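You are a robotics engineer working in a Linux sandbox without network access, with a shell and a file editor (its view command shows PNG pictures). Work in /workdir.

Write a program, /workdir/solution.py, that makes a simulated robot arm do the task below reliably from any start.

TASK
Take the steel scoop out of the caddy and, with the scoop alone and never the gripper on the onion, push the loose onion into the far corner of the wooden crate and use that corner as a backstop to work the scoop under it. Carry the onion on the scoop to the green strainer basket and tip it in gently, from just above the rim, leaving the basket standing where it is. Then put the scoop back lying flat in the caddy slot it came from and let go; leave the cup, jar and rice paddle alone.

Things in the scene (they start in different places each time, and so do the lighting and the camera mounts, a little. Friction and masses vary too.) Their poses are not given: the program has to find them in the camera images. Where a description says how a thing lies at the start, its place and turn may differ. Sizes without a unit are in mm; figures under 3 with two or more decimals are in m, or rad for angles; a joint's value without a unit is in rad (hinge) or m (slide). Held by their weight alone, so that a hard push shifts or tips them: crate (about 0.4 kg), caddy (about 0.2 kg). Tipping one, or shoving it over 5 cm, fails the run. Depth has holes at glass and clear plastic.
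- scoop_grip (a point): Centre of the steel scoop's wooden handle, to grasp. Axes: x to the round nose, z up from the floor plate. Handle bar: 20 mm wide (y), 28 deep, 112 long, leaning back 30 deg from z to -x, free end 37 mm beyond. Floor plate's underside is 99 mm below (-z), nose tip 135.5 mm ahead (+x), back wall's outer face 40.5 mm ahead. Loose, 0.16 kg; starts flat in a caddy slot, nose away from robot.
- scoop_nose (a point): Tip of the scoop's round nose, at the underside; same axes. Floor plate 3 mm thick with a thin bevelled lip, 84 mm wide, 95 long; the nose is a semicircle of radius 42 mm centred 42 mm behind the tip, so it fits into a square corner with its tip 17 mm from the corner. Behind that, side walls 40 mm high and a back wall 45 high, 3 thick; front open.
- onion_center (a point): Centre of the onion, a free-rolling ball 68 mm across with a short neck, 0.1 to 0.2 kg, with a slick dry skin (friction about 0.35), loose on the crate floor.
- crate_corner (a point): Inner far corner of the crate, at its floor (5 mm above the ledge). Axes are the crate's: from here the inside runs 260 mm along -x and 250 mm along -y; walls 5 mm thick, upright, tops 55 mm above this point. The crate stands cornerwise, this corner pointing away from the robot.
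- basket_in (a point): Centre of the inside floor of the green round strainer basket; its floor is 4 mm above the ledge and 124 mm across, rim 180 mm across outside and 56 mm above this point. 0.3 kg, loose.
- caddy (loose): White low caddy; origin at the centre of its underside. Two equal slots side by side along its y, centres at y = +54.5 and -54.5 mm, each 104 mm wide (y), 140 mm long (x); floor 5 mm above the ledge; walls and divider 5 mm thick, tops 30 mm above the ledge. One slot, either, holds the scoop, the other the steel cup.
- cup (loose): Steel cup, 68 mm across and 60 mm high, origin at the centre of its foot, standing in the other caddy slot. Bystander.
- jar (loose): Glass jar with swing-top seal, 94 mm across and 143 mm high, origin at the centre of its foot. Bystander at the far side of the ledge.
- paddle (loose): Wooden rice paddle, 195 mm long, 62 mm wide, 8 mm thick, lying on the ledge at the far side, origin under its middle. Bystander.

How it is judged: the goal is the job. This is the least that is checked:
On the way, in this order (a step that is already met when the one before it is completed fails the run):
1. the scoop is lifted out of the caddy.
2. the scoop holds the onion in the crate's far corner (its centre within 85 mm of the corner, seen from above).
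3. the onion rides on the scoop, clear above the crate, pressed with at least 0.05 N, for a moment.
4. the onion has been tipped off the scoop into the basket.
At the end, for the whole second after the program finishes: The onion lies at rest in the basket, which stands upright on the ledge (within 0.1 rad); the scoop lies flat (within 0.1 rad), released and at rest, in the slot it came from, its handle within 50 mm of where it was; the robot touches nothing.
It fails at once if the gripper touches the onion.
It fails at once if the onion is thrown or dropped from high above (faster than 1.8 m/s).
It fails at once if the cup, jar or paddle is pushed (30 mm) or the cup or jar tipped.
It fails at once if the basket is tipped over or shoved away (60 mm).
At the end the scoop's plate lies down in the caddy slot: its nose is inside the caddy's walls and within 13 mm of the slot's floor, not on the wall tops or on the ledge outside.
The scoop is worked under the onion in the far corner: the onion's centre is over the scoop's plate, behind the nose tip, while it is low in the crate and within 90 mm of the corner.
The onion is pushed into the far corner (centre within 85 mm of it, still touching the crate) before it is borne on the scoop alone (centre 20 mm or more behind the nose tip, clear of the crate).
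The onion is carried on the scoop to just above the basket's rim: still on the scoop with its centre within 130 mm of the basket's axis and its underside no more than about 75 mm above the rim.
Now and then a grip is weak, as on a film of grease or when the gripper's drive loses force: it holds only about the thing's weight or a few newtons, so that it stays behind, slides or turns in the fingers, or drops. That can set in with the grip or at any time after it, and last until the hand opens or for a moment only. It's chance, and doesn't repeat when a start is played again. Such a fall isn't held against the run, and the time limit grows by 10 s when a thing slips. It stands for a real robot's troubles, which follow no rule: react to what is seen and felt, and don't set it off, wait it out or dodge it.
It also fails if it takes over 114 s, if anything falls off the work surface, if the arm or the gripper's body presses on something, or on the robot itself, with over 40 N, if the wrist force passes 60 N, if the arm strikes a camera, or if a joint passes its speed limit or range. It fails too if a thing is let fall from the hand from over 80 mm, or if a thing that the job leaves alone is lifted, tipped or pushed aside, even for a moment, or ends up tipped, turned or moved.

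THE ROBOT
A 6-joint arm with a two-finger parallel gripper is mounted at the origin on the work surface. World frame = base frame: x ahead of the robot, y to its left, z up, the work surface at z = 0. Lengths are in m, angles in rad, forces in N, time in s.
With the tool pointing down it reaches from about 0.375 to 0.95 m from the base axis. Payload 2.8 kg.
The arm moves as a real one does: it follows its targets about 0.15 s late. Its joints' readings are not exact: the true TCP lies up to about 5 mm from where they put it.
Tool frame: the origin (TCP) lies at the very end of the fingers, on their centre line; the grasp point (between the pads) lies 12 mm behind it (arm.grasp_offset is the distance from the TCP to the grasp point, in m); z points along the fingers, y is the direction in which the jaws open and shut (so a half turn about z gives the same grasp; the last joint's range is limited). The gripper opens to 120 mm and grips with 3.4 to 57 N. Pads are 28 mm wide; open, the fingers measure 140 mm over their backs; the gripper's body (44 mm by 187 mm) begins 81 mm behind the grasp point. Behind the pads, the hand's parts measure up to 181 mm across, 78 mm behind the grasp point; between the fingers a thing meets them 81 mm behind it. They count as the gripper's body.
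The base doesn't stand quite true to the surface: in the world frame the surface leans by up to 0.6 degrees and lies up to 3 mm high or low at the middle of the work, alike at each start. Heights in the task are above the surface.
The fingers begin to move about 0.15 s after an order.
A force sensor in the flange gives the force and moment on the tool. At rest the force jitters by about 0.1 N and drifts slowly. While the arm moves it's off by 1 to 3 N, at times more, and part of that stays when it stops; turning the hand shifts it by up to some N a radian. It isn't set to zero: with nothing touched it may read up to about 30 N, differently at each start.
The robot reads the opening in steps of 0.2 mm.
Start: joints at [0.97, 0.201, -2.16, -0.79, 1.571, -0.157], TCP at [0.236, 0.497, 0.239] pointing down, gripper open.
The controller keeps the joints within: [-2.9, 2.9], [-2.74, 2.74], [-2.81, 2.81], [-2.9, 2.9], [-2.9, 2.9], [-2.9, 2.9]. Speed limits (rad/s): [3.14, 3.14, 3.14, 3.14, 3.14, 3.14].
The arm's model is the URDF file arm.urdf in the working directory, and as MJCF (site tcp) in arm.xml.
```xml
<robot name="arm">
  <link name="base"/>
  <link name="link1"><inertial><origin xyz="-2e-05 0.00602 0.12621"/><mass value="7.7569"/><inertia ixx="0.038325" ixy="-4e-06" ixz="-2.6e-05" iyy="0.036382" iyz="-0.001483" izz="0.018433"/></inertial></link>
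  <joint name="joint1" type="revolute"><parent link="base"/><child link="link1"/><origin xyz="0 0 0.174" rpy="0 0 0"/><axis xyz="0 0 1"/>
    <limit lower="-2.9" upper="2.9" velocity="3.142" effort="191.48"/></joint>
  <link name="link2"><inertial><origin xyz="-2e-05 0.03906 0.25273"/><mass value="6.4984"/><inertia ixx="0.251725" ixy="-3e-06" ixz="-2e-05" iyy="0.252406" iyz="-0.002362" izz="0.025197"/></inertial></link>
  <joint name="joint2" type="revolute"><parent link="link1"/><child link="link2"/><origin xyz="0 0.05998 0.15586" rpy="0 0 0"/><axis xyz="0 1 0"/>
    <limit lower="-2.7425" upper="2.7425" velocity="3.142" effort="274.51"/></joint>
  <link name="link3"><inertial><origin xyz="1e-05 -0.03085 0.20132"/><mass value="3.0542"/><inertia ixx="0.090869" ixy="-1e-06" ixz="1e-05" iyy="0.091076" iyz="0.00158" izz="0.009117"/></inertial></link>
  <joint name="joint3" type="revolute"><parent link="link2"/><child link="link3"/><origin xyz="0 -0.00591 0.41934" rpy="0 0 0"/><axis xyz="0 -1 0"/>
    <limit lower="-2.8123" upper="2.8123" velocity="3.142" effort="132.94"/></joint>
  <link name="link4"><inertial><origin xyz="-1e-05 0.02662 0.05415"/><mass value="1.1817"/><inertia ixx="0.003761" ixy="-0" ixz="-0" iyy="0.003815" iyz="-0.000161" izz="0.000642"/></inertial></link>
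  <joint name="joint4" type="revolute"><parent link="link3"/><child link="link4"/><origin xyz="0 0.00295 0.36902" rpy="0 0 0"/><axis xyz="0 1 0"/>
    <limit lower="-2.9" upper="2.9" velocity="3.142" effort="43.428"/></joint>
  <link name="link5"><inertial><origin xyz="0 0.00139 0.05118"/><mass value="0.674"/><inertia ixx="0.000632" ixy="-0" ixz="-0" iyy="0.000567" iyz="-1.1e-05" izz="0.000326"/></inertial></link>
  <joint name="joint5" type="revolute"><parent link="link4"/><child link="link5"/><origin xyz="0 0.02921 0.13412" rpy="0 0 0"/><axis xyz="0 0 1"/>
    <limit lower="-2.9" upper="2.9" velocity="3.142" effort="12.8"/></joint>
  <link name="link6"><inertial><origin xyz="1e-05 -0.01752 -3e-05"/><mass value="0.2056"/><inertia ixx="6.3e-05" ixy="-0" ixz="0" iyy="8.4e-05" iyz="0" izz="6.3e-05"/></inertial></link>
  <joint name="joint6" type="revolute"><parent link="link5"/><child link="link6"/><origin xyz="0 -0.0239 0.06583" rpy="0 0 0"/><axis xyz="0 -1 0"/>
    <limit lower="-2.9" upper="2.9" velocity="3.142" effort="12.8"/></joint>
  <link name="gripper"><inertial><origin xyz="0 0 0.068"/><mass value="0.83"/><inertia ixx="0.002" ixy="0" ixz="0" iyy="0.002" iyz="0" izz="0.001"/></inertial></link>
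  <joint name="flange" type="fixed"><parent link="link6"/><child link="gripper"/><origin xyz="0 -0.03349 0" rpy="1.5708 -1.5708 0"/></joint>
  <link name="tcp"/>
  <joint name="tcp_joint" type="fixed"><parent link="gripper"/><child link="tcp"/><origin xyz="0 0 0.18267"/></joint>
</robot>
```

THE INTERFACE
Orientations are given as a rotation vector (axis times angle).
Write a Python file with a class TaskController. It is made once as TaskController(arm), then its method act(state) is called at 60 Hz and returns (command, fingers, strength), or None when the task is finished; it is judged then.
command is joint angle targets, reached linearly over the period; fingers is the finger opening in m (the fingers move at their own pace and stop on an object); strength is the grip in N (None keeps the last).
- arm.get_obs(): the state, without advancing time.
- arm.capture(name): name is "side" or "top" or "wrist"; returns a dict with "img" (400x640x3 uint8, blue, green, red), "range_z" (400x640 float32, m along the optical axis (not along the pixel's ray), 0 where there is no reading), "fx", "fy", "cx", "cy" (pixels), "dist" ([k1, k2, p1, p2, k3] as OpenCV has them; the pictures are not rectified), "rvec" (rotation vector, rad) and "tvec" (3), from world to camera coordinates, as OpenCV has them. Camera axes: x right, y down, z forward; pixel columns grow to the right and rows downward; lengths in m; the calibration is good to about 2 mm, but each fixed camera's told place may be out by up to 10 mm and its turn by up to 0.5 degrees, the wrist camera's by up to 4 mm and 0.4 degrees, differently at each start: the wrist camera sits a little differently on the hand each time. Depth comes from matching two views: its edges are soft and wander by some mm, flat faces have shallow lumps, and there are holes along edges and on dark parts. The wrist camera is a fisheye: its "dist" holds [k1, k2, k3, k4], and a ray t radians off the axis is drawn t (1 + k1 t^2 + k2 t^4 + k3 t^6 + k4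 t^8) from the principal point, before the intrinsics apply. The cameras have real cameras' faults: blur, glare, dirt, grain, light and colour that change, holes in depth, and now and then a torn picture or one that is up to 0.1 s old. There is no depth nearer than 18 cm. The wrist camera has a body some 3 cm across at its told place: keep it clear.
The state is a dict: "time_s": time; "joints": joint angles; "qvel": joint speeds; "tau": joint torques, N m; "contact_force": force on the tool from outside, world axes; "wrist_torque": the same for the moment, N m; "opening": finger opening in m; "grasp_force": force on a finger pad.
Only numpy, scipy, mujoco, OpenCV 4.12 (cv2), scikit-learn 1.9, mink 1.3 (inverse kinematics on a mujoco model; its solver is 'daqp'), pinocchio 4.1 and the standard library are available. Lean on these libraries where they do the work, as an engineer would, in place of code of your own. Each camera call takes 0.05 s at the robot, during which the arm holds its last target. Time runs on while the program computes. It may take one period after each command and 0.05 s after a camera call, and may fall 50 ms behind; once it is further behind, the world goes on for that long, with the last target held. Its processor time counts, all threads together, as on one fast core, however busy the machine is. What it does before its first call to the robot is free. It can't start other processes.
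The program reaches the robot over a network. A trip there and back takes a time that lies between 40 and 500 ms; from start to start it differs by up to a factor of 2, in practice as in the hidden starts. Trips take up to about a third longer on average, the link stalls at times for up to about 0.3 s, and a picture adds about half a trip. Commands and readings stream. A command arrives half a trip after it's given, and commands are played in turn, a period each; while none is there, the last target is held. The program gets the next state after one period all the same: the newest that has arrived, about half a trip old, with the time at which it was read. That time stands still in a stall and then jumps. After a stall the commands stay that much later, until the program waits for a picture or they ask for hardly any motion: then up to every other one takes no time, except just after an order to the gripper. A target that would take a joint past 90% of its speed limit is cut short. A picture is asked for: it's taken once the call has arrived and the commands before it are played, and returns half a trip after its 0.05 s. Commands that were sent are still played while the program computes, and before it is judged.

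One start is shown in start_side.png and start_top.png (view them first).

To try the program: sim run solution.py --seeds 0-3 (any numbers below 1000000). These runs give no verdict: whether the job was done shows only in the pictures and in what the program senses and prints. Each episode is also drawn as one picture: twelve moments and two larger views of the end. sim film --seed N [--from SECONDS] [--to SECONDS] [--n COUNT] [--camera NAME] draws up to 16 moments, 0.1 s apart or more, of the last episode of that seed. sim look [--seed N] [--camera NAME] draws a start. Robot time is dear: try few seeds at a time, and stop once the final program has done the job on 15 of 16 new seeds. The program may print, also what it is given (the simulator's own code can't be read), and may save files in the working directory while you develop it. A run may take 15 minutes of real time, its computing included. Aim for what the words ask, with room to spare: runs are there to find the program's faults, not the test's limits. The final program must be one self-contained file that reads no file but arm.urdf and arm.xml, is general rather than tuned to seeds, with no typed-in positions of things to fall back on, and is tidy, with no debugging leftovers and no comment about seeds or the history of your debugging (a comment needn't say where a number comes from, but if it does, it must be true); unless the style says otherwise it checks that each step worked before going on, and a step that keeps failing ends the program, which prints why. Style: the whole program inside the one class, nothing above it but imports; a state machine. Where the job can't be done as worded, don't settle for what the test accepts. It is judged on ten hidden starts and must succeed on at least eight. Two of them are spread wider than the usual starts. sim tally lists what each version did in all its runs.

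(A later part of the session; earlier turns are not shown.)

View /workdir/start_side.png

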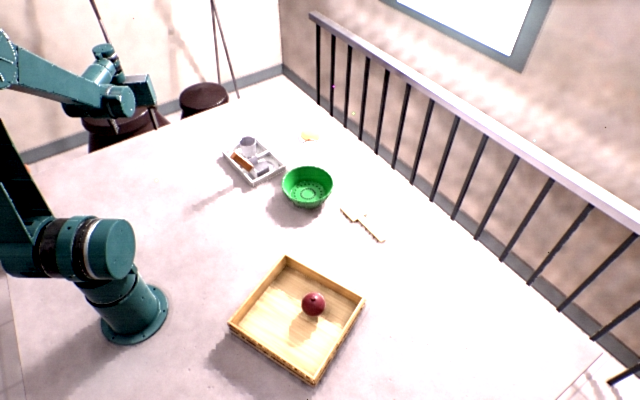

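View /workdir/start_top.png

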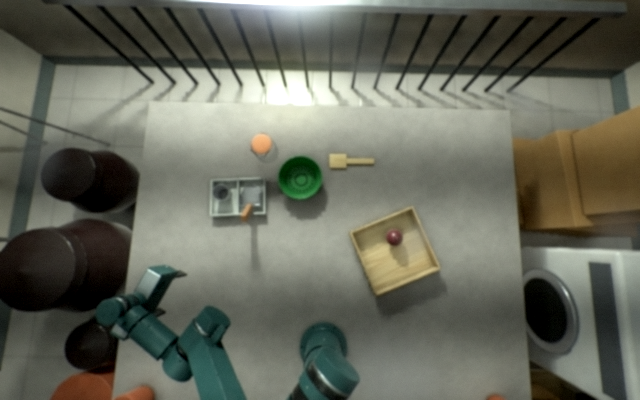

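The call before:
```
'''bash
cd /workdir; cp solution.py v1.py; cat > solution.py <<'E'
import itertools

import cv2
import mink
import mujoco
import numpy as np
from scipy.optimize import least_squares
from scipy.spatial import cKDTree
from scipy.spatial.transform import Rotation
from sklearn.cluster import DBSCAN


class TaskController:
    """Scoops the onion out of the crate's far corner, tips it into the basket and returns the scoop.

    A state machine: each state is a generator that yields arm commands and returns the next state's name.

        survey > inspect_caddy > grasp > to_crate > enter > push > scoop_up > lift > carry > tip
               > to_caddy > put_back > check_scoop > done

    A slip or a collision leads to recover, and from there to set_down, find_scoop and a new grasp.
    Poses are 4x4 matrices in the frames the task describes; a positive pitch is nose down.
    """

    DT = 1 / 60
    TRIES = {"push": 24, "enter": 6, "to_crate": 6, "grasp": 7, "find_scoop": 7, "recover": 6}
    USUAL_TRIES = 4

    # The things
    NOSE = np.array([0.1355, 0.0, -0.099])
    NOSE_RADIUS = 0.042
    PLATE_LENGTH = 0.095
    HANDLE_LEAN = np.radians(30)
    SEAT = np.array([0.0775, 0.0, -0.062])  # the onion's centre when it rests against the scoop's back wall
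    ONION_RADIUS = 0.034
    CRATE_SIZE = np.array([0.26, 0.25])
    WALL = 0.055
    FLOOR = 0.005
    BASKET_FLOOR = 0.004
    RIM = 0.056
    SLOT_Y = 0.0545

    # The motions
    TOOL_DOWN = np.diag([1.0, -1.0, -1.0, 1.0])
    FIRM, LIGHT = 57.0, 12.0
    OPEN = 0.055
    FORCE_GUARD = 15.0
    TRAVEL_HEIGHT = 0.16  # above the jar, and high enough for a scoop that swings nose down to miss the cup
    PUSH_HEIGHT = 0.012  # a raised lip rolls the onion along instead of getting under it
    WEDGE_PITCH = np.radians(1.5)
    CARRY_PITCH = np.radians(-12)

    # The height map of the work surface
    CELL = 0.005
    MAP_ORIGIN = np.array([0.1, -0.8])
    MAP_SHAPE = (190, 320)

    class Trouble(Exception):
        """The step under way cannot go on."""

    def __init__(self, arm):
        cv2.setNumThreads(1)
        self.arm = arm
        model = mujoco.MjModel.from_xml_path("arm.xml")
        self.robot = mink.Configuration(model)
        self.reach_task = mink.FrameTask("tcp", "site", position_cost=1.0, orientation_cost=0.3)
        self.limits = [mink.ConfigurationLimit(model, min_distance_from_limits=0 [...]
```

        yield from self.move_nose(self.over_basket(), speed=0.15, turn=0.7)
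        view = yield from self.look_at_grip()
        if not self.onion_rides(view):
            return "find_onion"
        return "tip" if self.see_basket(view) else "carry"

    def tip(self):
        """Let the nose sink slowly to the level of the rim until the onion has rolled off."""
        ready = self.over_basket()
        yield from self.move_nose(ready, speed=0.06)
        for pitch, above_rim in ((0, 0.012), (12, 0.002), (24, -0.004), (38, -0.004)):
            spot = [*ready[:2, 3], self.basket[2, 3] + self.RIM + above_rim]
            yield from self.move_nose(self.pose(spot, self.yaw_of(ready), np.radians(pitch)), turn=0.25)
            if pitch > 20 and not self.onion_rides((yield from self.look()), within=0.06):
                break
        else:
            return "tip"
        yield from self.move_nose(self.raised(self.nose() @ self.pose([-0.03, 0, 0]), 0.07), speed=0.12)
        view = yield from self.look_at_grip()
        self.see_basket(view)
        onion = self.see_onion(view, self.apply(self.basket, [0, 0, self.ONION_RADIUS]), 0.1)
        if onion is None or not self.inside_basket(onion):
            return "find_onion"
        self.onion, self.outcome = onion, "the onion is in the basket"
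        return "to_caddy"

    def to_caddy(self):
        """Hover over the scoop's slot and measure the caddy again."""
        yield from self.travel(self.raised(self.home(), 0.085))
        view = yield from self.look_at_grip()
        return "put_back" if self.see_caddy(view, self.without(view["points"], "scoop", self.held())) else "to_caddy"

    def put_back(self):
        """Lower the scoop until the slot's floor bears it, and let go."""
        yield from self.move_nose(self.raised(self.home(), 0.04), speed=0.1)
        yield from self.move_nose(self.raised(self.home(), 0.005), speed=0.05)
        yield from self.touch_down(0.011)
        yield from self.release()
        return "check_scoop"

    def check_scoop(self):
        """See that the scoop lies flat in its slot."""
        view = yield from self.look()
        scoop, seen = self.fit(self.loose_points(view), view, "scoop", self.scoop)
        self.say(f"DBG back {seen:.2f} tilt {self.tilt(scoop):.3f} {(np.linalg.inv(self.caddy @ self.slot) @ scoop)[:3, 3].round(4)}")
        return "done" if seen > 0.2 and self.is_home(scoop) else "find_scoop"

    # ------------------------------------------------------------------ when things go wrong

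    def recover(self):
        """Work out whether the scoop is still held, and how."""
        if self.grip is not None:
            self.scoop = self.held()
            view = yield from self.look()
            if self.state["opening"] > 0.012:
                seen = self.see_turned_grip(view)
                turned, slid = self.difference(self.fresh_grip, self.grip)
                self.say(f"DBG in hand {seen} turned {np.degrees(turned):.1f} slid {slid:.4f}")
                if seen and self.gripping():
                    if turned < np.radians(3) and slid < 0.004 or turned < np.radians(15) and self.onion_rides(view):
                        return self.next_step(view)
                onion = self.see_onion(view, np.r_[self.nose()[:2, 3], self.FLOOR + self.ONION_RADIUS], 0.2)
                self.onion = self.onion if onion is None else onion
                return "set_down"
        self.grip = None
        yield from self.set_fingers(max(self.OPEN, self.opening))
        yield from self.move(self.raised(self.fk(self.q), 0.05), speed=0.1)
        return "find_scoop"

    def set_down(self):
        """Lay a scoop that has slipped flat on the nearest free floor, to take hold of it afresh."""
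        spot = self.free_spot(np.linalg.inv(self.usual_grasp()))
        nose = self.nose()
        shift = np.r_[spot[:2, 3] - nose[:2, 3], 0]
        outline = self.apply(self.held(), self.shapes["scoop"][::40, :3])
        straight = all(self.clear(outline + share * shift, 0.003) for share in np.linspace(0.1, 1, 10))
        if np.linalg.norm(shift) > 0.005 and (not straight or abs(self.yaw_of(np.linalg.inv(nose) @ spot)) > 0.15):
            yield from self.rise_to(0.085, watch=False)
            above = self.pose([*spot[:2, 3], self.nose()[2, 3]], self.yaw_of(spot), self.pitch_of(self.nose()))
            yield from self.move_nose(above, speed=0.15, watch=False)
            self.see_turned_grip((yield from self.look()))
        pitch = max(self.pitch_of(self.nose()), 0)
        standing = spot @ self.pose(pitch=pitch)
        yield from self.move_nose(self.raised(standing, 0.01), speed=0.08, watch=False)
        free = self.state["contact_force"][2]
        yield from self.move_nose(standing, speed=0.02, watch=False)
        # The hand keeps its attitude and follows the handle's arc about the nose; the handle turns between the pads.
        for remaining in np.linspace(pitch, 0, int(pitch / 0.3 / self.DT) + 2):
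            tool = self.fk(self.q)
            scoop = spot @ self.pose(pitch=remaining) @ self.pose(-self.NOSE)
            tool[:3, 3] += scoop[:3, 3] - self.apply(tool, self.grip[:3, 3])
            self.q, _ = self.ik(tool, self.q, 4)
            self.grip = np.linalg.inv(tool) @ scoop
            if self.state["contact_force"][2] > free + 3:
                self.strength = self.LIGHT
            yield from self.hold(self.DT)
        yield from self.hold(0.3)
        yield from self.release()
        return "find_scoop"

    def set_upright(self):
        """Stand a scoop that had to be picked up askew flat on free floor."""
        spot = self.free_spot(self.grip, nearby=False)
        yield from self.move(self.raised(self.fk(self.q), 0.1), speed=0.12)
        yield from self.swing(self.tool_for(self.raised(spot, 0.12)))
        yield from self.move_nose(self.raised(spot, 0.012), speed=0.1)
        yield from self.touch_down(0.022)
        yield from self.release()
        return "find_scoop"

    def find_scoop(self):
        """Find the loose scoop, however it lies, around where it was last known."""
        for attempt in range(3):
            if attempt == 0 or not found:
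                view = yield from self.look_down_at(self.scoop, 0.24, turn=(0, 0.9, -0.9)[attempt])
            else:
                view = yield from self.look_down_at(self.scoop, 0.21)
            self.see_neighbours(view)
            scoop = self.search_scoop(view)
            found = scoop is not None
            if found:
                moved = np.linalg.norm((scoop - self.scoop)[:2, 3])
                self.scoop, self.surroundings = scoop, self.without(view["points"], "scoop", scoop)
                if moved < 0.03:
                    return "done" if self.outcome and self.is_home(scoop) else "grasp"
        return "grasp" if found else "find_scoop"

    def find_onion(self):
        """Move the arm aside and look for the onion with the top camera."""
        yield from self.travel(self.raised(self.home(), self.TRAVEL_HEIGHT))
        yield from self.hold(0.3)
        view = self.view("top")
        cloud = view["cloud"]
        possible = (np.abs(self.height(cloud) - 0.05) < 0.04) & (cloud[..., 0] > 0.15) & (np.abs(cloud[..., 1]) < 0.7)
        redness = cv2.blur(self.redness(view) * possible, (9, 9))
        _, peak, _, (col, row) = cv2.minMaxLoc(redness)
        self.say(f"DBG top onion {peak:.2f}")
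        if peak < 0.15:
            return "find_onion"
        ray = view["rays"][row, col]
        self.onion = view["eye"] + ray * (self.FLOOR + self.ONION_RADIUS - view["eye"][2]) / ray[2]
        if self.inside_crate(self.onion, 0.0):
            return "to_crate"
        self.outcome = ("the onion is in the basket" if self.inside_basket(self.onion)
                        else "the job is NOT done: the onion has fallen outside the crate and the basket")
        return "to_caddy"

    def next_step(self, view):
        """Where the job goes on, now that the scoop is well held."""
        if self.outcome:
            return "to_caddy"
        return "lift" if self.onion_rides(view) else "to_crate"

    # ------------------------------------------------------------------ planning

    def home(self):
        """The nose's pose when the scoop lies in the middle of its slot."""
        return self.caddy @ self.slot @ self.pose(self.NOSE)

    def is_home(self, scoop):
        off = np.abs((np.linalg.inv(self.caddy @ self.slot) @ scoop)[:3, 3])
        return self.tilt(scoop) < 0.07 and (off < [0.022, 0.02, 0.007]).all()

    def onion_in_crate(self):
        return self.apply(np.linalg.inv(self.crate), self.onion)[:2]

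    def to_corner(self):
        """How far the onion has yet to roll to touch both far walls."""
        return np.linalg.norm(np.maximum(-self.ONION_RADIUS - self.onion_in_crate(), 0))

    def inside_crate(self, points, margin):
        local = self.apply(np.linalg.inv(self.crate), points)[..., :2]
        return ((local < -margin) & (local > margin - self.CRATE_SIZE)).all(-1)

    def inside_basket(self, point):
        return np.linalg.norm(point[:2] - self.basket[:2, 3]) < 0.075

    def in_crate(self, centre, height, pitch, heading=np.pi / 4):
        """The nose's pose for a given centre of its semicircle in the crate's frame."""
        tip = centre + self.NOSE_RADIUS * np.array([np.cos(heading), np.sin(heading)])
        return self.crate @ self.pose([*tip, height], heading, pitch)

    def plan_push(self, distance):
        """The push direction and a nose pose that far behind the onion: clear of the walls and within reach."""
        onion = self.onion_in_crate()
        to_go = np.maximum(-self.ONION_RADIUS - onion, 0.001)
        ideal = np.degrees(np.arctan2(to_go[1], to_go[0]))
        options = itertools.product((0, 10, -10, 20, -20, 35, -35, 50, -50), (45, 25, 65, 0, 90, -20, 110), (10, 20, 30, 45))
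        outline = self.shapes["scoop"][::25, :3] - self.NOSE
        for aside, heading, pitch in sorted(options, key=lambda o: 3 * abs(o[0]) + 0.6 * abs(o[1] - 45) + o[2]):
            if abs(ideal + aside - heading) > 55:
                continue
            way = np.array([np.cos(np.radians(ideal + aside)), np.sin(np.radians(ideal + aside))])
            nose = self.in_crate(onion - way * distance, self.PUSH_HEIGHT, np.radians(pitch), np.radians(heading))
            points = self.apply(nose, outline)
            low = points[points[:, 2] < self.crate[2, 3] + self.WALL + 0.008]
            if self.inside_crate(low, 0.005).all() and all(
                    self.solve(self.tool_for(self.raised(nose, rise))) is not None for rise in (0, 0.07)):
                return self.crate[:3, :2] @ way, nose
        return None, None

    def over_basket(self):
        """The nose's pose for carrying the onion just above the basket's rim."""
        rise = self.RIM + 0.018 - self.PLATE_LENGTH * np.sin(self.CARRY_PITCH)
        headings = self.bearing(self.basket) + np.radians(np.arange(0, 121, 10))
        return self.first_reachable((self.pose(self.basket[:3, 3], heading)
                                     @ self.pose([-0.012, 0, rise], pitch=self.CARRY_PITCH) for heading in headings),
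                                    "the basket")

    def first_reachable(self, noses, what):
        for nose in noses:
            if self.solve(self.tool_for(nose)) is not None:
                return nose
        raise self.Trouble(f"{what} is out of reach")

    def usual_grasp(self):
        """The tool's pose in the scoop's frame: upright, with the camera above the plate."""
        return self.TOOL_DOWN @ self.pose([0, 0, self.arm.grasp_offset])

    def choose_grasp(self):
        """The usual grasp if the hand fits there, else the one that tilts the hand least to stand the scoop up."""
        others = [self.pose(pitch=-self.HANDLE_LEAN) @ self.pose(yaw=quarter * np.pi / 2, pitch=np.radians(lean))
                  @ self.usual_grasp() for quarter in range(4) for lean in range(-105, 106, 15)]

        def worst_tilt(hold):
            return max(self.tilt(T @ self.TOOL_DOWN) for T in (hold, self.scoop @ hold))

        others.sort(key=worst_tilt)
        room = cKDTree(self.surroundings)
        hand = self.shapes["hand"][:, :3]
        for index, hold in enumerate([self.usual_grasp()] + others):
            if worst_tilt(hold) > np.radians(78 if index else 40):
                continue
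            stages = [self.scoop @ hold @ self.pose([0, 0, -back]) for back in (0, 0.03, 0.065)]
            swept = np.vstack([self.apply(tool, hand) for tool in stages])
            fits = (self.height(swept).min() > 0.003 and np.linalg.norm(swept - self.onion, axis=1).min() > 0.045
                    and np.isfinite(room.query(swept, distance_upper_bound=0.004)[0]).sum() < 3)
            if fits and all(self.solve(tool) is not None for tool in stages[::2]):
                return hold, index == 0
        raise self.Trouble("the scoop lies where the hand cannot take it")

    def placed(self):
        """The things that stand on the ledge, with their poses."""
        cup = self.caddy @ self.pose([0, -self.slot[1, 3], self.FLOOR])
        return {"crate": self.crate, "caddy": self.caddy, "basket": self.basket, "cup": cup}

    def clear(self, points, margin):
        return all(len(self.without(points, name, T, margin)) == len(points) for name, T in self.placed().items())

    def free_spot(self, grip, nearby=True):
        """The nose's pose on the nearest floor where the scoop can lie flat, held like this, and be grasped again."""
        nose = self.nose()
        here, heading = nose[:3, 3], self.yaw_of(nose)
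        options = []
        if nearby:
            if np.linalg.norm((self.home() - nose)[:2, 3]) < 0.12:
                return self.home()
            options = [(here - back * self.pose(yaw=heading)[:3, 0], heading, 0.003) for back in (0, 0.01, 0.025, 0.04)]
        grid = [(self.pose(yaw=bearing)[:3, 0] * radius, bearing + turn, 0.02) for radius in np.arange(0.44, 0.67, 0.02)
                for bearing in np.arange(-1.2, 1.21, 0.05) for turn in (0, 0.8, -0.8, 1.5, -1.5)]
        options += sorted(grid, key=lambda o: np.linalg.norm((o[0] - here)[:2]) + 0.08 * abs(o[1] - heading))
        outline = self.shapes["scoop"][::60, :3] - self.NOSE
        for place, yaw, margin in options:
            spot = self.on_ledge(self.pose(place, yaw), self.FLOOR * self.inside_crate(place, 0))
            points = self.apply(spot, outline)
            gap = np.linalg.norm(points - self.onion, axis=1).min() - self.ONION_RADIUS
            if gap > margin - 0.006 and self.clear(points, margin) and all(
                    self.solve(self.raised(spot, rise) @ self.pose(-self.NOSE) @ hold) is not None
                    for hold in (np.linalg.inv(grip), self.usual_grasp()) for rise in (0, 0.12)):
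                return spot
        raise self.Trouble("there is no free place for the scoop")

    # ------------------------------------------------------------------ the arm

    def fk(self, q):
        self.robot.update(np.asarray(q))
        return self.robot.get_transform_frame_to_world("tcp", "site").as_matrix()

    def ik(self, tool, q, rounds=40):
        self.robot.update(q)
        self.reach_task.set_target(mink.SE3.from_matrix(tool))
        for _ in range(rounds):
            error = np.abs(self.reach_task.compute_error(self.robot)).max()
            if error < 2e-5:
                break
            step = mink.solve_ik(self.robot, [self.reach_task], 1.0, "daqp", damping=1e-5, limits=self.limits)
            self.robot.integrate_inplace(step, min(1.0, 0.4 / (np.abs(step).max() + 1e-9)))
        return self.robot.q, error

    def solve(self, tool):
        """Joints for a tool pose that keep off their limits and the wrist off the base and the things; else None."""
        seed = self.posture.copy()
        seed[0] = self.bearing(tool)
        twist = seed[0] - self.yaw_of(tool @ self.TOOL_DOWN)
        seed[5] = np.clip(np.arctan2(np.sin(twist), np.cos(twist)), -2.8, 2.8)
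        q, error = self.ik(tool, seed)
        wrist = np.array([self.robot.data.body(name).xpos for name in ("link4", "link5", "link6")])
        roomy = wrist[:, 2].min() > 0.17 and np.linalg.norm(wrist[0, :2]) > (0.16 if wrist[0, 2] < 0.42 else 0.1)
        return q if error < 1e-4 and roomy and np.abs(q).max() < 2.76 and 0.3 < q[4] else None

    def held(self):
        """The held scoop's pose by the joints' readings."""
        return self.fk(self.state["joints"]) @ self.grip

    def nose(self):
        """The held scoop's nose by the joints' targets."""
        return self.fk(self.q) @ self.grip @ self.pose(self.NOSE)

    def tool_for(self, nose):
        return nose @ np.linalg.inv(self.grip @ self.pose(self.NOSE))

    def gripping(self):
        return 0.012 < self.state["opening"] < 0.04 and self.state["grasp_force"] > 0.3 * self.strength

    def hold(self, seconds):
        for _ in range(round(seconds / self.DT)):
            yield self.q, self.opening, self.strength

    def follow(self, joints_at, seconds, watch=True):
        """Play a path with smooth ends. Stops on a collision and, if watching, when the grip fails."""
        force, lost = self.state["contact_force"], 0
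        for t in np.linspace(0, 1, int(seconds / self.DT) + 2)[1:]:
            self.q = joints_at(t * t * (3 - 2 * t))
            yield from self.hold(self.DT)
            if np.linalg.norm(self.state["contact_force"] - force) > self.FORCE_GUARD:
                relieved, _ = self.ik(self.raised(self.fk(self.state["joints"]), 0.002), np.array(self.state["joints"]))
                for self.q in np.linspace(self.q, relieved, 3 + int(np.abs(relieved - self.q).max() / self.DT)):
                    yield from self.hold(self.DT)
                raise self.Trouble("the hand ran into something")
            if self.grip is not None:
                lost = 0 if self.gripping() else lost + 1
                if self.state["opening"] < 0.012 or watch and lost > 6:
                    raise self.Trouble("the grip on the scoop has failed")

    def move(self, goal, speed=0.25, turn=1.0, accel=0.2, point=np.eye(4), watch=True):
        """Move a frame fixed to the tool along a straight line; the rates are means over the move."""
        start, to_tool = self.fk(self.q) @ point, np.linalg.inv(point)
        shift = goal[:3, 3] - start[:3, 3]
        spin = Rotation.from_matrix(goal[:3, :3] @ start[:3, :3].T).as_rotvec()
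        length = np.linalg.norm(shift)

        def joints_at(share):
            T = np.eye(4)
            T[:3, :3] = Rotation.from_rotvec(share * spin).as_matrix() @ start[:3, :3]
            T[:3, 3] = start[:3, 3] + share * shift
            return self.ik(T @ to_tool, self.q, 4)[0]

        yield from self.follow(joints_at, max(length / speed, np.linalg.norm(spin) / turn, np.sqrt(length / accel)), watch)

    def move_nose(self, goal, **options):
        yield from self.move(goal, point=self.grip @ self.pose(self.NOSE), **options)

    def swing(self, tool):
        """Move in joint space, for long ways and large turns high above the things."""
        start, goal = self.q, self.solve(tool)
        if goal is None:
            raise self.Trouble("a pose is out of reach")
        length = np.linalg.norm(tool[:3, 3] - self.fk(start)[:3, 3])
        seconds = max(np.abs(goal - start).max() / 1.0, length / 0.3, np.sqrt(length / 0.2))
        yield from self.follow(lambda share: start + share * (goal - start), seconds)

    def rise_to(self, height, **options):
        nose = self.nose()
        if nose[2, 3] < height:
            yield from self.move_nose(self.raised(nose, height - nose[2, 3]), speed=0.12, **options)

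    def travel(self, goal):
        """Bring the empty scoop's nose to a pose by way of the travelling height."""
        if np.linalg.norm((goal - self.nose())[:2, 3]) > 0.02:
            yield from self.rise_to(self.TRAVEL_HEIGHT)
            yield from self.swing(self.tool_for(self.raised(goal, max(0, self.TRAVEL_HEIGHT - goal[2, 3]))))
        yield from self.move_nose(goal)

    def back_off(self, toward_onion):
        """Draw the lip out from under the onion, so that lifting the scoop does not flip it."""
        yield from self.move_nose(self.pose(-0.03 * toward_onion + [0, 0, 0.002]) @ self.nose(), speed=0.05)

    def touch_down(self, depth):
        """Sink slowly until the floor is felt, by at most the given depth."""
        yield from self.hold(0.4)
        forces = []
        for _ in range(10):
            yield from self.hold(self.DT)
            forces.append(self.state["contact_force"][2])
        free, start = np.mean(forces), self.fk(self.q)
        for drop in np.arange(0, depth, 0.004 * self.DT):
            self.q, _ = self.ik(self.raised(start, -drop), self.q, 4)
            yield from self.hold(self.DT)
            forces.append(self.state["contact_force"][2])
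            if np.mean(forces[-4:]) > free + 1.2:
                lead = self.fk(self.state["joints"])[2, 3] - self.fk(self.q)[2, 3]
                self.q, _ = self.ik(self.raised(self.fk(self.q), lead + 0.0007), self.q)
                break
        yield from self.hold(0.25)

    def set_fingers(self, opening):
        """Order the fingers and wait until they have stopped there or on something."""
        self.opening = opening
        yield from self.hold(0.6)
        for _ in range(90):
            if abs(self.state["opening"] - opening) < 0.003 or opening == 0 and self.gripping():
                break
            yield from self.hold(self.DT)
        yield from self.hold(0.15)

    def release(self):
        """Open the hand and draw it back along the fingers."""
        if self.grip is not None:
            self.scoop, self.grip = self.held(), None
        yield from self.set_fingers(self.OPEN)
        tool = self.fk(self.q)
        away = self.raised(tool @ self.pose([0, 0, -0.05]), 0.045)
        yield from self.move(away, speed=0.12)

    # ------------------------------------------------------------------ looking at things

    def look(self):
        """Let the arm settle, then take a wrist picture."""
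        yield from self.hold(0.35)
        view = self.view("wrist")
        self.state = self.arm.get_obs()
        return view

    def look_down_at(self, scoop, height=0.195, turn=0.0):
        """Hover with the empty hand over where the scoop should be, and look."""
        middle = self.apply(scoop, [0.03, 0, -0.03])
        bearing = np.arctan2(middle[1], middle[0])
        heading = self.yaw_of(scoop) if self.tilt(scoop) < 1 and scoop[:2, 0] @ middle[:2] > 0 else bearing
        radius = np.clip(np.linalg.norm(middle[:2]), 0.39, 0.85)
        above = self.pose([radius * np.cos(bearing), radius * np.sin(bearing), height], heading + turn)
        tool = self.fk(self.q)
        if tool[2, 3] < 0.17:
            yield from self.move(self.raised(tool, 0.18 - tool[2, 3]), speed=0.12)
        yield from self.swing(above @ self.pose([0, 0.02, 0]) @ self.TOOL_DOWN)
        view = yield from self.look()
        self.ledge = self.ledge_plane(view["points"])
        return view

    def look_at_grip(self, slack=1.0):
        """Look, see that the scoop has not slipped, and bring its pose in the hand up to date."""
        for _ in range(2):
            view = yield from self.look()
            points = view["points"][self.height(view["points"]) > 0.009]
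            scoop, seen = self.fit(points, view, "scoop", self.held(), gates=(0.01, 0.005, 0.003, 0.002))
            grip = np.linalg.inv(self.fk(self.state["joints"])) @ scoop
            turned, slid = self.difference(self.fresh_grip, grip)
            self.say(f"DBG grip {seen:.2f} turned {np.degrees(turned):.1f} slid {slid:.4f}")
            if seen > 0.25 and turned < np.radians(3) * slack and slid < 0.004 * slack and self.gripping():
                self.grip = grip
                return view
        raise self.Trouble("the scoop has moved in the fingers")

    def see_turned_grip(self, view):
        """Measure the scoop in the hand when it may have turned and slid; if it is not seen, take it to be hanging."""
        tool = self.fk(self.state["joints"])
        fresh = tool @ self.fresh_grip
        starts = [self.held()] + [self.raised(fresh, -drop) @ self.pose(pitch=np.radians(pitch))
                                  for drop in (0, 0.02, 0.04) for pitch in range(-15, 61, 15)]
        scoop = self.best_fit(self.loose_points(view), view, starts, free=(0, 2, 4))
        seen = scoop is not None
        if not seen:
            scoop = self.pose(fresh[:3, 3], self.yaw_of(fresh), np.radians(40))
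        self.grip = np.linalg.inv(tool) @ scoop
        return seen

    def search_scoop(self, view):
        """The pose of the loose scoop among the points that nothing else explains, or None."""
        points = self.loose_points(view)
        points = points[np.linalg.norm(points[:, :2] - self.scoop[:2, 3], axis=1) < 0.3]
        scoop = self.best_fit(points, view, [self.scoop], least=0.25)
        if scoop is not None or len(points) < 50:
            return scoop
        labels = DBSCAN(eps=0.012, min_samples=8).fit_predict(points)
        lying = [Rotation.from_euler("xy", angles, degrees=True).as_matrix()
                 for angles in ((0, 0), (0, 35), (0, -30), (0, -60), (90, 0), (-90, 0), (180, -40))]
        middle = self.shapes["scoop"][:, :3].mean(0)
        starts = []
        for label in np.argsort(-np.bincount(labels[labels >= 0]))[:2]:
            for attitude, yaw in itertools.product(lying, np.radians(np.arange(0, 360, 30))):
                start = self.pose(yaw=yaw)
                start[:3, :3] = start[:3, :3] @ attitude
                start[:3, 3] = points[labels == label].mean(0) - start[:3, :3] @ middle
                starts.append(start)
        return self.best_fit(points, view, starts)

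    def see_caddy(self, view, points):
        self.ledge = self.ledge_plane(points)
        walls = points[np.abs(self.height(points) - 0.024) < 0.01]
        caddy, seen = self.fit(walls, view, "caddy", self.on_ledge(self.caddy), free=(0, 1, 5))
        self.say(f"DBG caddy {seen:.2f} {(caddy - self.caddy)[:3, 3].round(4)}")
        if seen > 0.14:
            self.caddy = caddy
        return seen > 0.14

    def see_basket(self, view):
        points = self.without(view["points"], "scoop", self.held())
        basket, seen = self.fit(points[self.height(points) > 0.015], view, "basket",
                                self.on_ledge(self.basket, self.BASKET_FLOOR), free=(0, 1))
        self.say(f"DBG basket {seen:.2f} {(basket - self.basket)[:3, 3].round(4)}")
        if seen > 0.2:
            self.basket = basket
        return seen > 0.2

    def see_crate(self, view):
        """Measure the crate and the onion; tells whether the onion was seen in it."""
        points = self.without(view["points"], "scoop", self.held())
        crate, _ = self.fit(points[self.height(points) > 0.015], view, "crate", self.crate,
                            gates=(0.03, 0.015, 0.007), free=(0, 1, 5))
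        crate, seen = self.fit(points, view, "crate", crate, gates=(0.005, 0.003))
        self.say(f"DBG crate {seen:.2f} {(crate - self.crate)[:3, 3].round(4)}")
        if seen < 0.2:
            raise self.Trouble("the crate is not where it was")
        self.crate = crate
        onion = self.see_onion(view, self.apply(crate, [*self.onion_in_crate(), self.ONION_RADIUS]), 0.15)
        if onion is None or not self.inside_crate(onion, 0.015):
            return False
        self.onion = onion
        self.say(f"DBG onion {self.onion_in_crate().round(4)}")
        return True

    def see_neighbours(self, view):
        """Measure again whatever a falling scoop may have moved."""
        raised = view["points"][self.height(view["points"]) > 0.014]
        for name, floor in (("crate", self.FLOOR), ("basket", self.BASKET_FLOOR), ("caddy", 0)):
            T, seen = self.fit(raised, view, name, self.on_ledge(getattr(self, name), floor), free=(0, 1, 5))
            if seen > 0.15:
                setattr(self, name, T)
        onion = self.see_onion(view, np.r_[self.scoop[:2, 3], self.FLOOR + self.ONION_RADIUS], 0.35)
        self.onion = self.onion if onion is None else onion

    def onion_rides(self, view, within=0.025):
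        seat = self.apply(self.held(), self.SEAT)
        onion = self.see_onion(view, seat, 0.1, least=0.8)
        return onion is not None and np.linalg.norm(onion - seat) < within

    def see_onion(self, view, guess, spread, least=0.7):
        """The onion's centre, level with the guess, from its outline; None unless a ball of its size shows there.

        Its colour is used because it is often nearer than the depth camera can measure.
        """
        rays = view["rays"] / np.linalg.norm(view["rays"], axis=2, keepdims=True)
        offset = guess - view["eye"]
        distance = np.linalg.norm(offset)
        redness = self.redness(view) * (rays @ offset > distance * np.cos(np.arctan(spread / distance)))
        peak = cv2.blur(redness, (21, 21)).max()
        mask = cv2.morphologyEx(np.uint8(redness > max(peak / 2, 0.1)), cv2.MORPH_OPEN, np.ones((5, 5)))
        outlines, _ = cv2.findContours(mask, cv2.RETR_EXTERNAL, cv2.CHAIN_APPROX_NONE)
        if not outlines:
            return None
        col, row = max(outlines, key=cv2.contourArea)[:, 0].T
        edge = rays[row, col][row > 1].astype(float)
        if len(edge) < 40:
            return None
        middle = edge.mean(0)
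        ball = least_squares(lambda p: np.linalg.norm(np.cross(edge, [p[0], p[1], offset[2]]), axis=1) - p[2],
                             [*(offset[2] * middle[:2] / middle[2]), self.ONION_RADIUS], loss="cauchy", f_scale=0.001)
        self.say(f"DBG ball peak {peak:.2f} r {ball.x[2]:.4f} res {np.median(np.abs(ball.fun)):.4f}")
        if not least < ball.x[2] / self.ONION_RADIUS < 1.15 or np.median(np.abs(ball.fun)) > 0.002:
            return None
        return view["eye"] + [*ball.x[:2], offset[2]]

    # ------------------------------------------------------------------ pictures and point clouds

    def view(self, name):
        """A picture with its rays and points in the world frame."""
        shot = self.arm.capture(name)
        if name not in self.rays:
            h, w = shot["range_z"].shape
            K = np.array([[shot["fx"], 0, shot["cx"]], [0, shot["fy"], shot["cy"]], [0, 0, 1]])
            pixels = np.dstack(np.meshgrid(np.arange(w), np.arange(h))).astype(np.float32).reshape(-1, 1, 2)
            undistort = cv2.fisheye.undistortPoints if name == "wrist" else cv2.undistortPoints
            flat = undistort(pixels, K, np.asarray(shot["dist"], float)).reshape(h, w, 2)
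            self.rays[name] = np.dstack([flat, np.ones((h, w), np.float32)])
        turn = Rotation.from_rotvec(np.ravel(shot["rvec"])).as_matrix().astype(np.float32)
        eye = -np.ravel(shot["tvec"]).astype(np.float32) @ turn
        rays = self.rays[name] @ turn
        cloud = rays * shot["range_z"][..., None] + eye
        valid = (shot["range_z"] > 0) & (np.abs(self.rays[name][..., 0]) < 2) & (cloud[..., 2] > -0.04)
        return {"img": shot["img"], "eye": eye, "rays": rays, "cloud": cloud,
                "points": cloud[valid][::3 if name == "wrist" else 1]}

    @staticmethod
    def redness(view):
        """High on the onion's purple red; low on wood, steel and green, whatever the light."""
        blue, green, red = cv2.split(np.log(cv2.GaussianBlur(view["img"].astype(np.float32), (0, 0), 1.0) + 8))
        purple, warm = red + blue - 2 * green, red - green
        return np.minimum(purple - np.median(purple[::8, ::8]), warm - np.median(warm[::8, ::8]))

    def ledge_plane(self, points):
        """The work surface as z = a x + b y + c."""
        near = points[(np.abs(points[:, 2]) < 0.035) & (points[:, 0] > 0.2) & (np.hypot(*points[:, :2].T) < 0.9)]
        near = near[::max(1, len(near) // 1500)].astype(float)
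        A = np.c_[near[:, :2], np.ones(len(near))]
        return least_squares(lambda p: A @ p - near[:, 2], [0, 0, np.median(near[:, 2])], lambda p: A,
                             loss="cauchy", f_scale=0.001).x

    def height(self, points):
        return points[..., 2] - points[..., :2] @ self.ledge[:2] - self.ledge[2]

    def on_ledge(self, T, height=0.0):
        """The pose laid parallel to the work surface, at a height above it."""
        lean = np.eye(4)
        lean[:3, :3] = Rotation.from_rotvec([self.ledge[1], -self.ledge[0], 0]).as_matrix()
        lean[:3, 3] = T[:3, 3] + [0, 0, height - self.height(T[:3, 3])]
        return lean @ self.pose(yaw=self.yaw_of(T))

    def height_map(self, view):
        self.ledge = self.ledge_plane(view["points"])
        points = np.c_[view["points"][:, :2], self.height(view["points"])]
        return self.splat(points[points[:, 2] < 0.16], self.MAP_ORIGIN, self.MAP_SHAPE)

    def splat(self, points, origin, shape):
        cells = np.round((points[:, :2] - origin) / self.CELL).astype(int)
        inside = ((cells >= 0) & (cells < shape)).all(1)
        heights = np.zeros(shape, np.float32)
        np.maximum.at(heights, tuple(cells[inside].T), points[inside, 2].astype(np.float32))
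        return cv2.GaussianBlur(np.minimum(heights, 0.08), (0, 0), 1.2)

    def match(self, heights, points, yaws):
        """The score (0 to 1) and pose at which a thing's upper faces best match the height map."""
        half = int(np.linalg.norm(points[:, :2], axis=1).max() / self.CELL) + 3
        padded = cv2.copyMakeBorder(heights, *[half] * 4, cv2.BORDER_CONSTANT)
        best = (-1, None)
        for yaw in yaws:
            template = self.splat(self.apply(self.pose(yaw=yaw), points), -half * self.CELL, (2 * half + 1,) * 2)
            outline = cv2.convexHull(cv2.findNonZero(np.uint8(template > 0.001)))
            overlap = cv2.matchTemplate(padded, template, cv2.TM_CCORR)
            energy = cv2.matchTemplate(padded ** 2, cv2.fillConvexPoly(0 * template, outline, 1), cv2.TM_CCORR)
            _, score, _, (col, row) = cv2.minMaxLoc(2 * overlap / (energy + (template ** 2).sum()))
            if score > best[0]:
                best = (score, self.pose([*(self.MAP_ORIGIN + self.CELL * np.array([row, col])), 0], yaw))
        return best

    def without(self, points, name, T, margin=0.006):
        """The points that are not on a thing (the floors of the crate and the caddy aside)."""
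        distance, _ = self.trees[name].query(self.apply(np.linalg.inv(T), points), distance_upper_bound=margin)
        return points[np.isinf(distance)]

    def loose_points(self, view):
        """The points above the floors that belong to none of the standing things nor to the onion."""
        points = view["points"]
        points = points[(np.abs(self.height(points) - 0.16) < 0.149) & (np.hypot(*points[:, :2].T) > 0.2)]
        for name, T in self.placed().items():
            points = self.without(points, name, T, 0.005)
        return points[np.linalg.norm(points - self.onion, axis=1) > self.ONION_RADIUS + 0.005]

    def fit(self, points, view, name, T, gates=(0.02, 0.012, 0.007, 0.004, 0.003), free=range(6), most=1500):
        """Robust ICP of a thing's visible faces to the points, in the free ones of x, y, z and the turns about them.

        Returns the pose and the share of those faces that has points on it.
        """
        shape, free, inverse = self.shapes[name], list(free), np.linalg.inv(T)
        shape = shape[((self.apply(inverse, view["eye"]) - shape[:, :3]) * shape[:, 3:]).sum(1) > 0]
        tree, centre = cKDTree(shape[:, :3], balanced_tree=False), shape[:, :3].mean(0)
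        local = self.apply(inverse, points)
        local = local[((local > tree.mins - gates[0]) & (local < tree.maxes + gates[0])).all(1)]
        local = local[::max(1, len(local) // most)]
        for gate in np.repeat(gates, 3):
            distance, index = tree.query(local, distance_upper_bound=gate + 0.002)
            hit = np.isfinite(distance)
            if hit.sum() < 30:
                return T, 0.0
            gap, normal = local[hit] - shape[index[hit], :3], shape[index[hit], 3:]
            along = gap - normal * (gap * normal).sum(1, keepdims=True)
            gap -= along * np.minimum(1, 0.002 / (np.linalg.norm(along, axis=1, keepdims=True) + 1e-9))
            size = np.linalg.norm(gap, axis=1)
            way = gap / (size[:, None] + 1e-12)
            jacobian = np.c_[way, np.cross(local[hit] - centre, way) / 0.05][:, free]
            weighted = jacobian.T / (1 + (2 * size / gate) ** 2)
            step = np.zeros(6)
            step[free] = -np.linalg.solve(weighted @ jacobian + 2 * np.eye(len(free)), weighted @ size)
            nudge = np.eye(4)
            nudge[:3, :3] = Rotation.from_rotvec(step[3:] / 0.05).as_matrix()
            nudge[:3, 3] = centre + step[:3] - nudge[:3, :3] @ centre
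            local, inverse = self.apply(nudge, local), nudge @ inverse
        covered = cKDTree(local).query(shape[::7, :3], distance_upper_bound=0.005)[0]
        return np.linalg.inv(inverse), np.isfinite(covered).mean()

    def best_fit(self, points, view, starts, free=range(6), least=0.12):
        """The best of the scoop's fits from many starts, or None. A pose that the camera sees through scores badly."""
        sight = view["points"] - view["eye"]
        ranges = np.linalg.norm(sight, axis=1)
        directions = cKDTree(sight / ranges[:, None])

        def scored(start, **options):
            T, seen = self.fit(points, view, "scoop", start, **options)
            lines = self.apply(T, self.shapes["scoop"][::17, :3]) - view["eye"]
            lengths = np.linalg.norm(lines, axis=1)
            angle, index = directions.query(lines / lengths[:, None])
            sunk = self.height(lines + view["eye"]) < -0.005
            return seen - np.mean(sunk | (angle < 0.005) & (ranges[index] > lengths + 0.01)), T

        rough = [scored(start, gates=(0.03, 0.015, 0.007), free=free, most=200) for start in starts]
        rough.sort(key=lambda fitted: -fitted[0])
        score, T = max((scored(T, gates=(0.012, 0.007, 0.004, 0.002)) for _, T in rough[:4]), key=lambda fitted: fitted[0])
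        self.say(f"DBG best of {len(starts)}: {score:.2f} tilt {np.degrees(self.tilt(T)):.0f} at {T[:3, 3].round(3)}")
        return T if score > least else None

    # ------------------------------------------------------------------ geometry

    @staticmethod
    def pose(xyz=(0, 0, 0), yaw=0.0, pitch=0.0):
        T = np.eye(4)
        T[:3, :3] = Rotation.from_euler("ZY", [yaw, pitch]).as_matrix()
        T[:3, 3] = xyz
        return T

    def raised(self, T, rise):
        return self.pose([0, 0, rise]) @ T

    @staticmethod
    def apply(T, points):
        return np.asarray(points) @ T[:3, :3].T + T[:3, 3]

    @staticmethod
    def bearing(T):
        return np.arctan2(T[1, 3], T[0, 3])

    @staticmethod
    def yaw_of(T):
        return np.arctan2(-T[0, 1], T[1, 1])

    @staticmethod
    def pitch_of(T):
        return np.arctan2(-T[2, 0], T[2, 2])

    @staticmethod
    def tilt(T):
        return np.arccos(np.clip(T[2, 2], -1, 1))

    @staticmethod
    def difference(A, B):
        """The angle and the distance between two poses."""
        return Rotation.from_matrix(A[:3, :3].T @ B[:3, :3]).magnitude(), np.linalg.norm(A[:3, 3] - B[:3, 3])

    def box(self, low, high, step, T=np.eye(4)):
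        """Points with normals (n x 6) on a box's faces."""
        ticks = [np.linspace(a, b, max(2, round((b - a) / step) + 1)) for a, b in zip(low, high)]
        faces = []
        for axis in range(3):
            for sign, level in ((-1, low[axis]), (1, high[axis])):
                grid = np.meshgrid(*[[level] if i == axis else ticks[i] for i in range(3)])
                points = np.stack(grid, -1).reshape(-1, 3)
                faces.append(np.c_[self.apply(T, points), np.tile(sign * T[:3, axis], (len(points), 1))])
        return np.vstack(faces)

    @staticmethod
    def revolve(profile, step):
        """Points with normals (n x 6) on a profile of (radius, z) pairs turned about z."""
        rings = []
        for (r0, z0), (r1, z1) in zip(profile, profile[1:]):
            length = np.hypot(r1 - r0, z1 - z0)
            for r, z in np.linspace((r0, z0), (r1, z1), round(length / step) + 2):
                angles = np.linspace(0, 2 * np.pi, round(2 * np.pi * r / step) + 1, endpoint=False)
                radial = np.c_[np.cos(angles), np.sin(angles), 0 * angles]
                rings.append(np.c_[r * radial + [0, 0, z], (radial * (z0 - z1) + [0, 0, r1 - r0]) / length])
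        return np.vstack(rings)

    def tray(self, low, high, step):
        """An open box with 5 mm floor and walls, by its inner corners."""
        (x0, y0, z0), (x1, y1, z1), t = low, high, 0.005
        return np.vstack([self.box((x0, y0, z0 - t), (x1, y1, z0), step),
                          self.box((x0 - t, y0 - t, z0), (x0, y1 + t, z1), step),
                          self.box((x1, y0 - t, z0), (x1 + t, y1 + t, z1), step),
                          self.box((x0, y0 - t, z0), (x1, y0, z1), step),
                          self.box((x0, y1, z0), (x1, y1 + t, z1), step)])

    def build_shapes(self):
        """Surface samples of the things, and of the open hand, each in its own frame."""
        disc = self.revolve([(0, -0.096), (0.042, -0.096), (0.042, -0.099), (0, -0.099)], 0.002)
        gap = self.OPEN / 2
        return {
            "scoop": np.vstack([
                disc[disc[:, 0] > 0] + [0.0935, 0, 0, 0, 0, 0],
                self.box((0.0405, -0.042, -0.099), (0.0935, 0.042, -0.096), 0.002),
                self.box((0.0405, -0.042, -0.096), (0.0435, 0.042, -0.054), 0.002),
                self.box((0.0435, 0.039, -0.096), (0.0935, 0.042, -0.059), 0.002),
                self.box((0.0435, -0.042, -0.096), (0.0935, -0.039, -0.059), 0.002),
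                self.box((-0.014, -0.01, -0.075), (0.014, 0.01, 0.037), 0.002, self.pose(pitch=-self.HANDLE_LEAN))]),
            "crate": self.tray((*-self.CRATE_SIZE, 0), (0, 0, self.WALL), 0.004),
            "caddy": np.vstack([self.tray((-0.07, -0.1065, self.FLOOR), (0.07, 0.1065, 0.03), 0.003),
                                self.box((-0.07, -0.0025, self.FLOOR), (0.07, 0.0025, 0.03), 0.003)]),
            "basket": self.revolve([(0, 0), (0.062, 0), (0.086, self.RIM), (0.09, self.RIM), (0.066, 0)], 0.003),
            "cup": self.revolve([(0.03, 0.01), (0.03, 0.06), (0.034, 0.06), (0.034, 0.01)], 0.003),
            "hand": np.vstack([self.box((-0.014, gap, -0.09), (0.014, gap + 0.01, 0), 0.006),
                               self.box((-0.014, -gap - 0.01, -0.09), (0.014, -gap, 0), 0.006),
                               self.box((-0.022, -0.094, -0.19), (0.022, 0.094, -0.09), 0.008),
                               self.box((0.045, 0, -0.185), (0.09, 0.04, -0.14), 0.008)])}
E
python - <<'E'
s=open('/workdir/solution.py').read()
a=s.index("        self.trees = {name: cKDTree(shape[shape"); b=s.index("        self.rays = {}")
s=s[:a]+'''        floors = {"crate": 0.002, "caddy": self.FLOOR + 0.002}
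        self.trees = {name: cKDTree(shape[shape[:, 2] > floors.get(name, -1), :3]) for name, shape in self.shapes.items()}
'''+s[b:]
s=s.replace("""        for attempt in range(3):
            if attempt == 0 or not found:
                view = yield from self.look_down_at(self.scoop, 0.24, turn=(0, 0.9, -0.9)[attempt])
            else:
                view = yield from self.look_down_at(self.scoop, 0.21)
""","""        found = False
        for turn in (0, 0.9, -0.9):
            view = yield from self.look_down_at(self.scoop, 0.22, 0 if found else turn)
""")
open('/workdir/solution.py','w').write(s)
E
cat > tail.py <<'E'

import pickle,os,time
Base=TaskController
class Rec:
    def __init__(r,arm,c): r.arm=arm; r.c=c; r.grasp_offset=arm.grasp_offset; r.get_obs=arm.get_obs
    def capture(r,name):
        c=r.c; shot=r.arm.capture(name)
        c.log.append((name,shot,r.arm.get_obs(),{k:np.copy(getattr(c,k)) for k in('grip','fresh_grip','crate','basket','caddy','onion','ledge','scoop','slot','q') if getattr(c,k,None) is not None})); print('      #',len(c.log)-1,name); return shot
class TaskController(Base):
    def __init__(c,arm):
        Base.__init__(c,arm); c.arm=Rec(arm,c); c.log=[]; c.tr=[]; c.said=[]; c.t0={}; c.fault=None
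    def say(c,t):
        c.said.append((c.state['time_s'],t)); c.t0.setdefault(t,c.state['time_s']); Base.say(c,t)
    def dump(c):
        import zlib
        key='%08x'%zlib.crc32(c.log[0][1]['img'].tobytes())+'_%d'%(time.time()%100000)
        pickle.dump((c.log,c.tr,c.said),open(f'data/{key}.pkl','wb')); print('LOG',key)
    def act(c,st):
        try: r=Base.act(c,st)
        except Exception:
            import traceback; print(traceback.format_exc()); r=None
        if r is not None and FAULT:
            name,delay,kind,dur=FAULT
            if name in c.t0 and st['time_s']>c.t0[name]+delay and c.fault!='over':
                if c.fault is None and r[1]==0: c.fault=st['time_s']; print('INJECT',FAULT,st['time_s'])
                if c.fault is not None:
                    if r[1]>0 or st['time_s']>c.fault+dur: c.fault='over'
                    else: r=(r[0],kind if kind<1 else 0,kind if kind>1 else r[2])
        c.tr.append((st,r))
        if r is None or st['time_s']>112 and not hasattr(c,'dd'): c.dd=1; c.dump()
        return r
E
cat > go.sh <<'E'
#!/bin/bash
# go.sh seeds [fault]
n=${3:-dev}
(cat solution.py tail.py; echo "FAULT=${2:-None}") > $n.py
sim run $n.py --seeds $1 > $n.txt
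E
chmod +x go.sh
cat > t4.py <<'E'
from solution import *
import pickle,glob,time
class A: grasp_offset=.0115
c=TaskController(A()); c.state={'time_s':0}; c.posture=np.array([0.97, 0.201, -2.16, -0.79, 1.571, -0.157]); c.q=c.posture; c.grip=np.linalg.inv(c.usual_grasp())
for rad in(.44,.5):
  c.crate=c.pose([rad,0,.005],-np.pi/4)@c.pose([.13,.125,0]); t=time.process_time()
  for y in np.arange(-.034,-.22,-.02):
    row=''
    for x in np.arange(-.034,-.23,-.02):
        c.onion=c.apply(c.crate,[x,y,.034]); w,n=c.plan_push(.084)
        row+='    -     ' if n is None else '%3.0f/%2.0f/%3.0f'%(np.degrees(c.yaw_of(n)),np.degrees(c.pitch_of(n)),np.degrees(np.arctan2(w[1],w[0]))); row+=' '
    print(row)
  print(time.process_time()-t)
a=c.solve(c.pose([.36,-.1,.27],0,.17)@c.TOOL_DOWN); b=c.solve(c.pose([.6,.4,.25],.3)@c.TOOL_DOWN)
print([c.fk(a+s*(b-a))[:3,3].round(3) for s in(0,.25,.5,.75,1)])
E
python t4.py
```

```text
 -0/10/ -0  -0/10/-32  -0/10/-34  -0/10/-34  -0/30/-34 -45/45/-34 -45/45/-35 -45/45/-10     -          -      
 -0/10/ 32  -0/10/ -0  -0/10/-18  -0/10/-27  20/10/-31  -0/45/-34 -45/45/-36 -45/45/ -2     -          -      
 -0/10/ 34  -0/10/ 18  -0/10/ -0  -0/10/-11  -0/10/-18  -0/45/-23 -45/45/-27 -45/45/ -9 -20/45/ 19     -      
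 -0/10/ 34  -0/10/ 27  -0/10/ 11  -0/10/ -0   0/20/ -8  -0/45/-14 -20/45/-18 -45/45/-12 -20/45/ 26     -      
 45/20/ 34  -0/45/ 31 -20/30/ 18   0/20/  8   0/20/ -0 -20/30/ -6 -20/45/-11 -45/45/-15  -0/45/ 32     -      
 45/45/ 34  -0/45/ 34  -0/45/ 23  -0/45/ 14  -0/45/  6  -0/45/ -0  -0/45/ -5 -45/45/ -9 -45/45/  7     -      
 45/45/ 35  45/45/ 36  45/45/ 27  45/45/ 18  20/45/ 11  20/45/  5  -0/45/ -0 -45/45/-14     -          -      
 45/45/ -5  45/45/  2  45/45/ -6  45/45/  2  45/45/ -5  45/45/ -1 -45/45/-31     -          -          -      
    -          -          -       20/45/-26  -0/45/-32  -0/45/-37 -45/45/-42     -          -          -      
    -          -          -          -          -          -          -          -          -          -      
0.4502561199999999
 -0/10/ -0  -0/10/-32  -0/10/-34  -0/10/-34  -0/30/-34 -45/45/-34 -45/45/-35 -45/45/-10     -          -      
 -0/10/ 32  -0/10/ -0  -0/10/-18  -0/10/-27  20/10/-31  -0/45/-34 -45/45/-36 -45/45/ -2     -          -      
 -0/10/ 34  -0/10/ 18  -0/10/ -0  -0/10/-11  -0/10/-18  -0/45/-23 -45/45/-27 -45/45/ -9 -20/45/ 19     -      
 -0/10/ 34  -0/10/ 27  -0/10/ 11  -0/10/ -0  -0/10/ -8  -0/45/-14 -20/45/-18 -45/45/-12 -20/45/ 26     -      
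 45/20/ 34  -0/45/ 31 -20/30/ 18   0/20/  8  -0/10/ -0  45/10/ -6 -20/45/-11 -45/45/-15  -0/45/ 32     -      
 45/45/ 34  -0/45/ 34  -0/45/ 23  -0/45/ 14 -45/10/  6  -0/45/ -0  -0/45/ -5 -45/45/ -9 -45/45/  7     -      
 45/45/ 35  45/45/ 36  45/45/ 27  45/45/ 18  20/45/ 11  20/45/  5  -0/45/ -0 -45/45/-14     -          -      
 45/45/ -5  45/45/  2  45/45/ -6  45/45/  2  45/45/ -5  45/45/ -1 -45/45/-31     -          -          -      
    -          -          -       20/45/-26  -0/45/-32  -0/45/-37 -45/45/-42     -          -          -      
    -          -          -          -          -          -          -          -          -          -      
0.43717922499999995
[array([ 0.36, -0.1 ,  0.27]), array([ 0.461, -0.03 ,  0.287]), array([0.546, 0.081, 0.29 ]), array([0.597, 0.228, 0.277]), array([0.6 , 0.4 , 0.25])]
```

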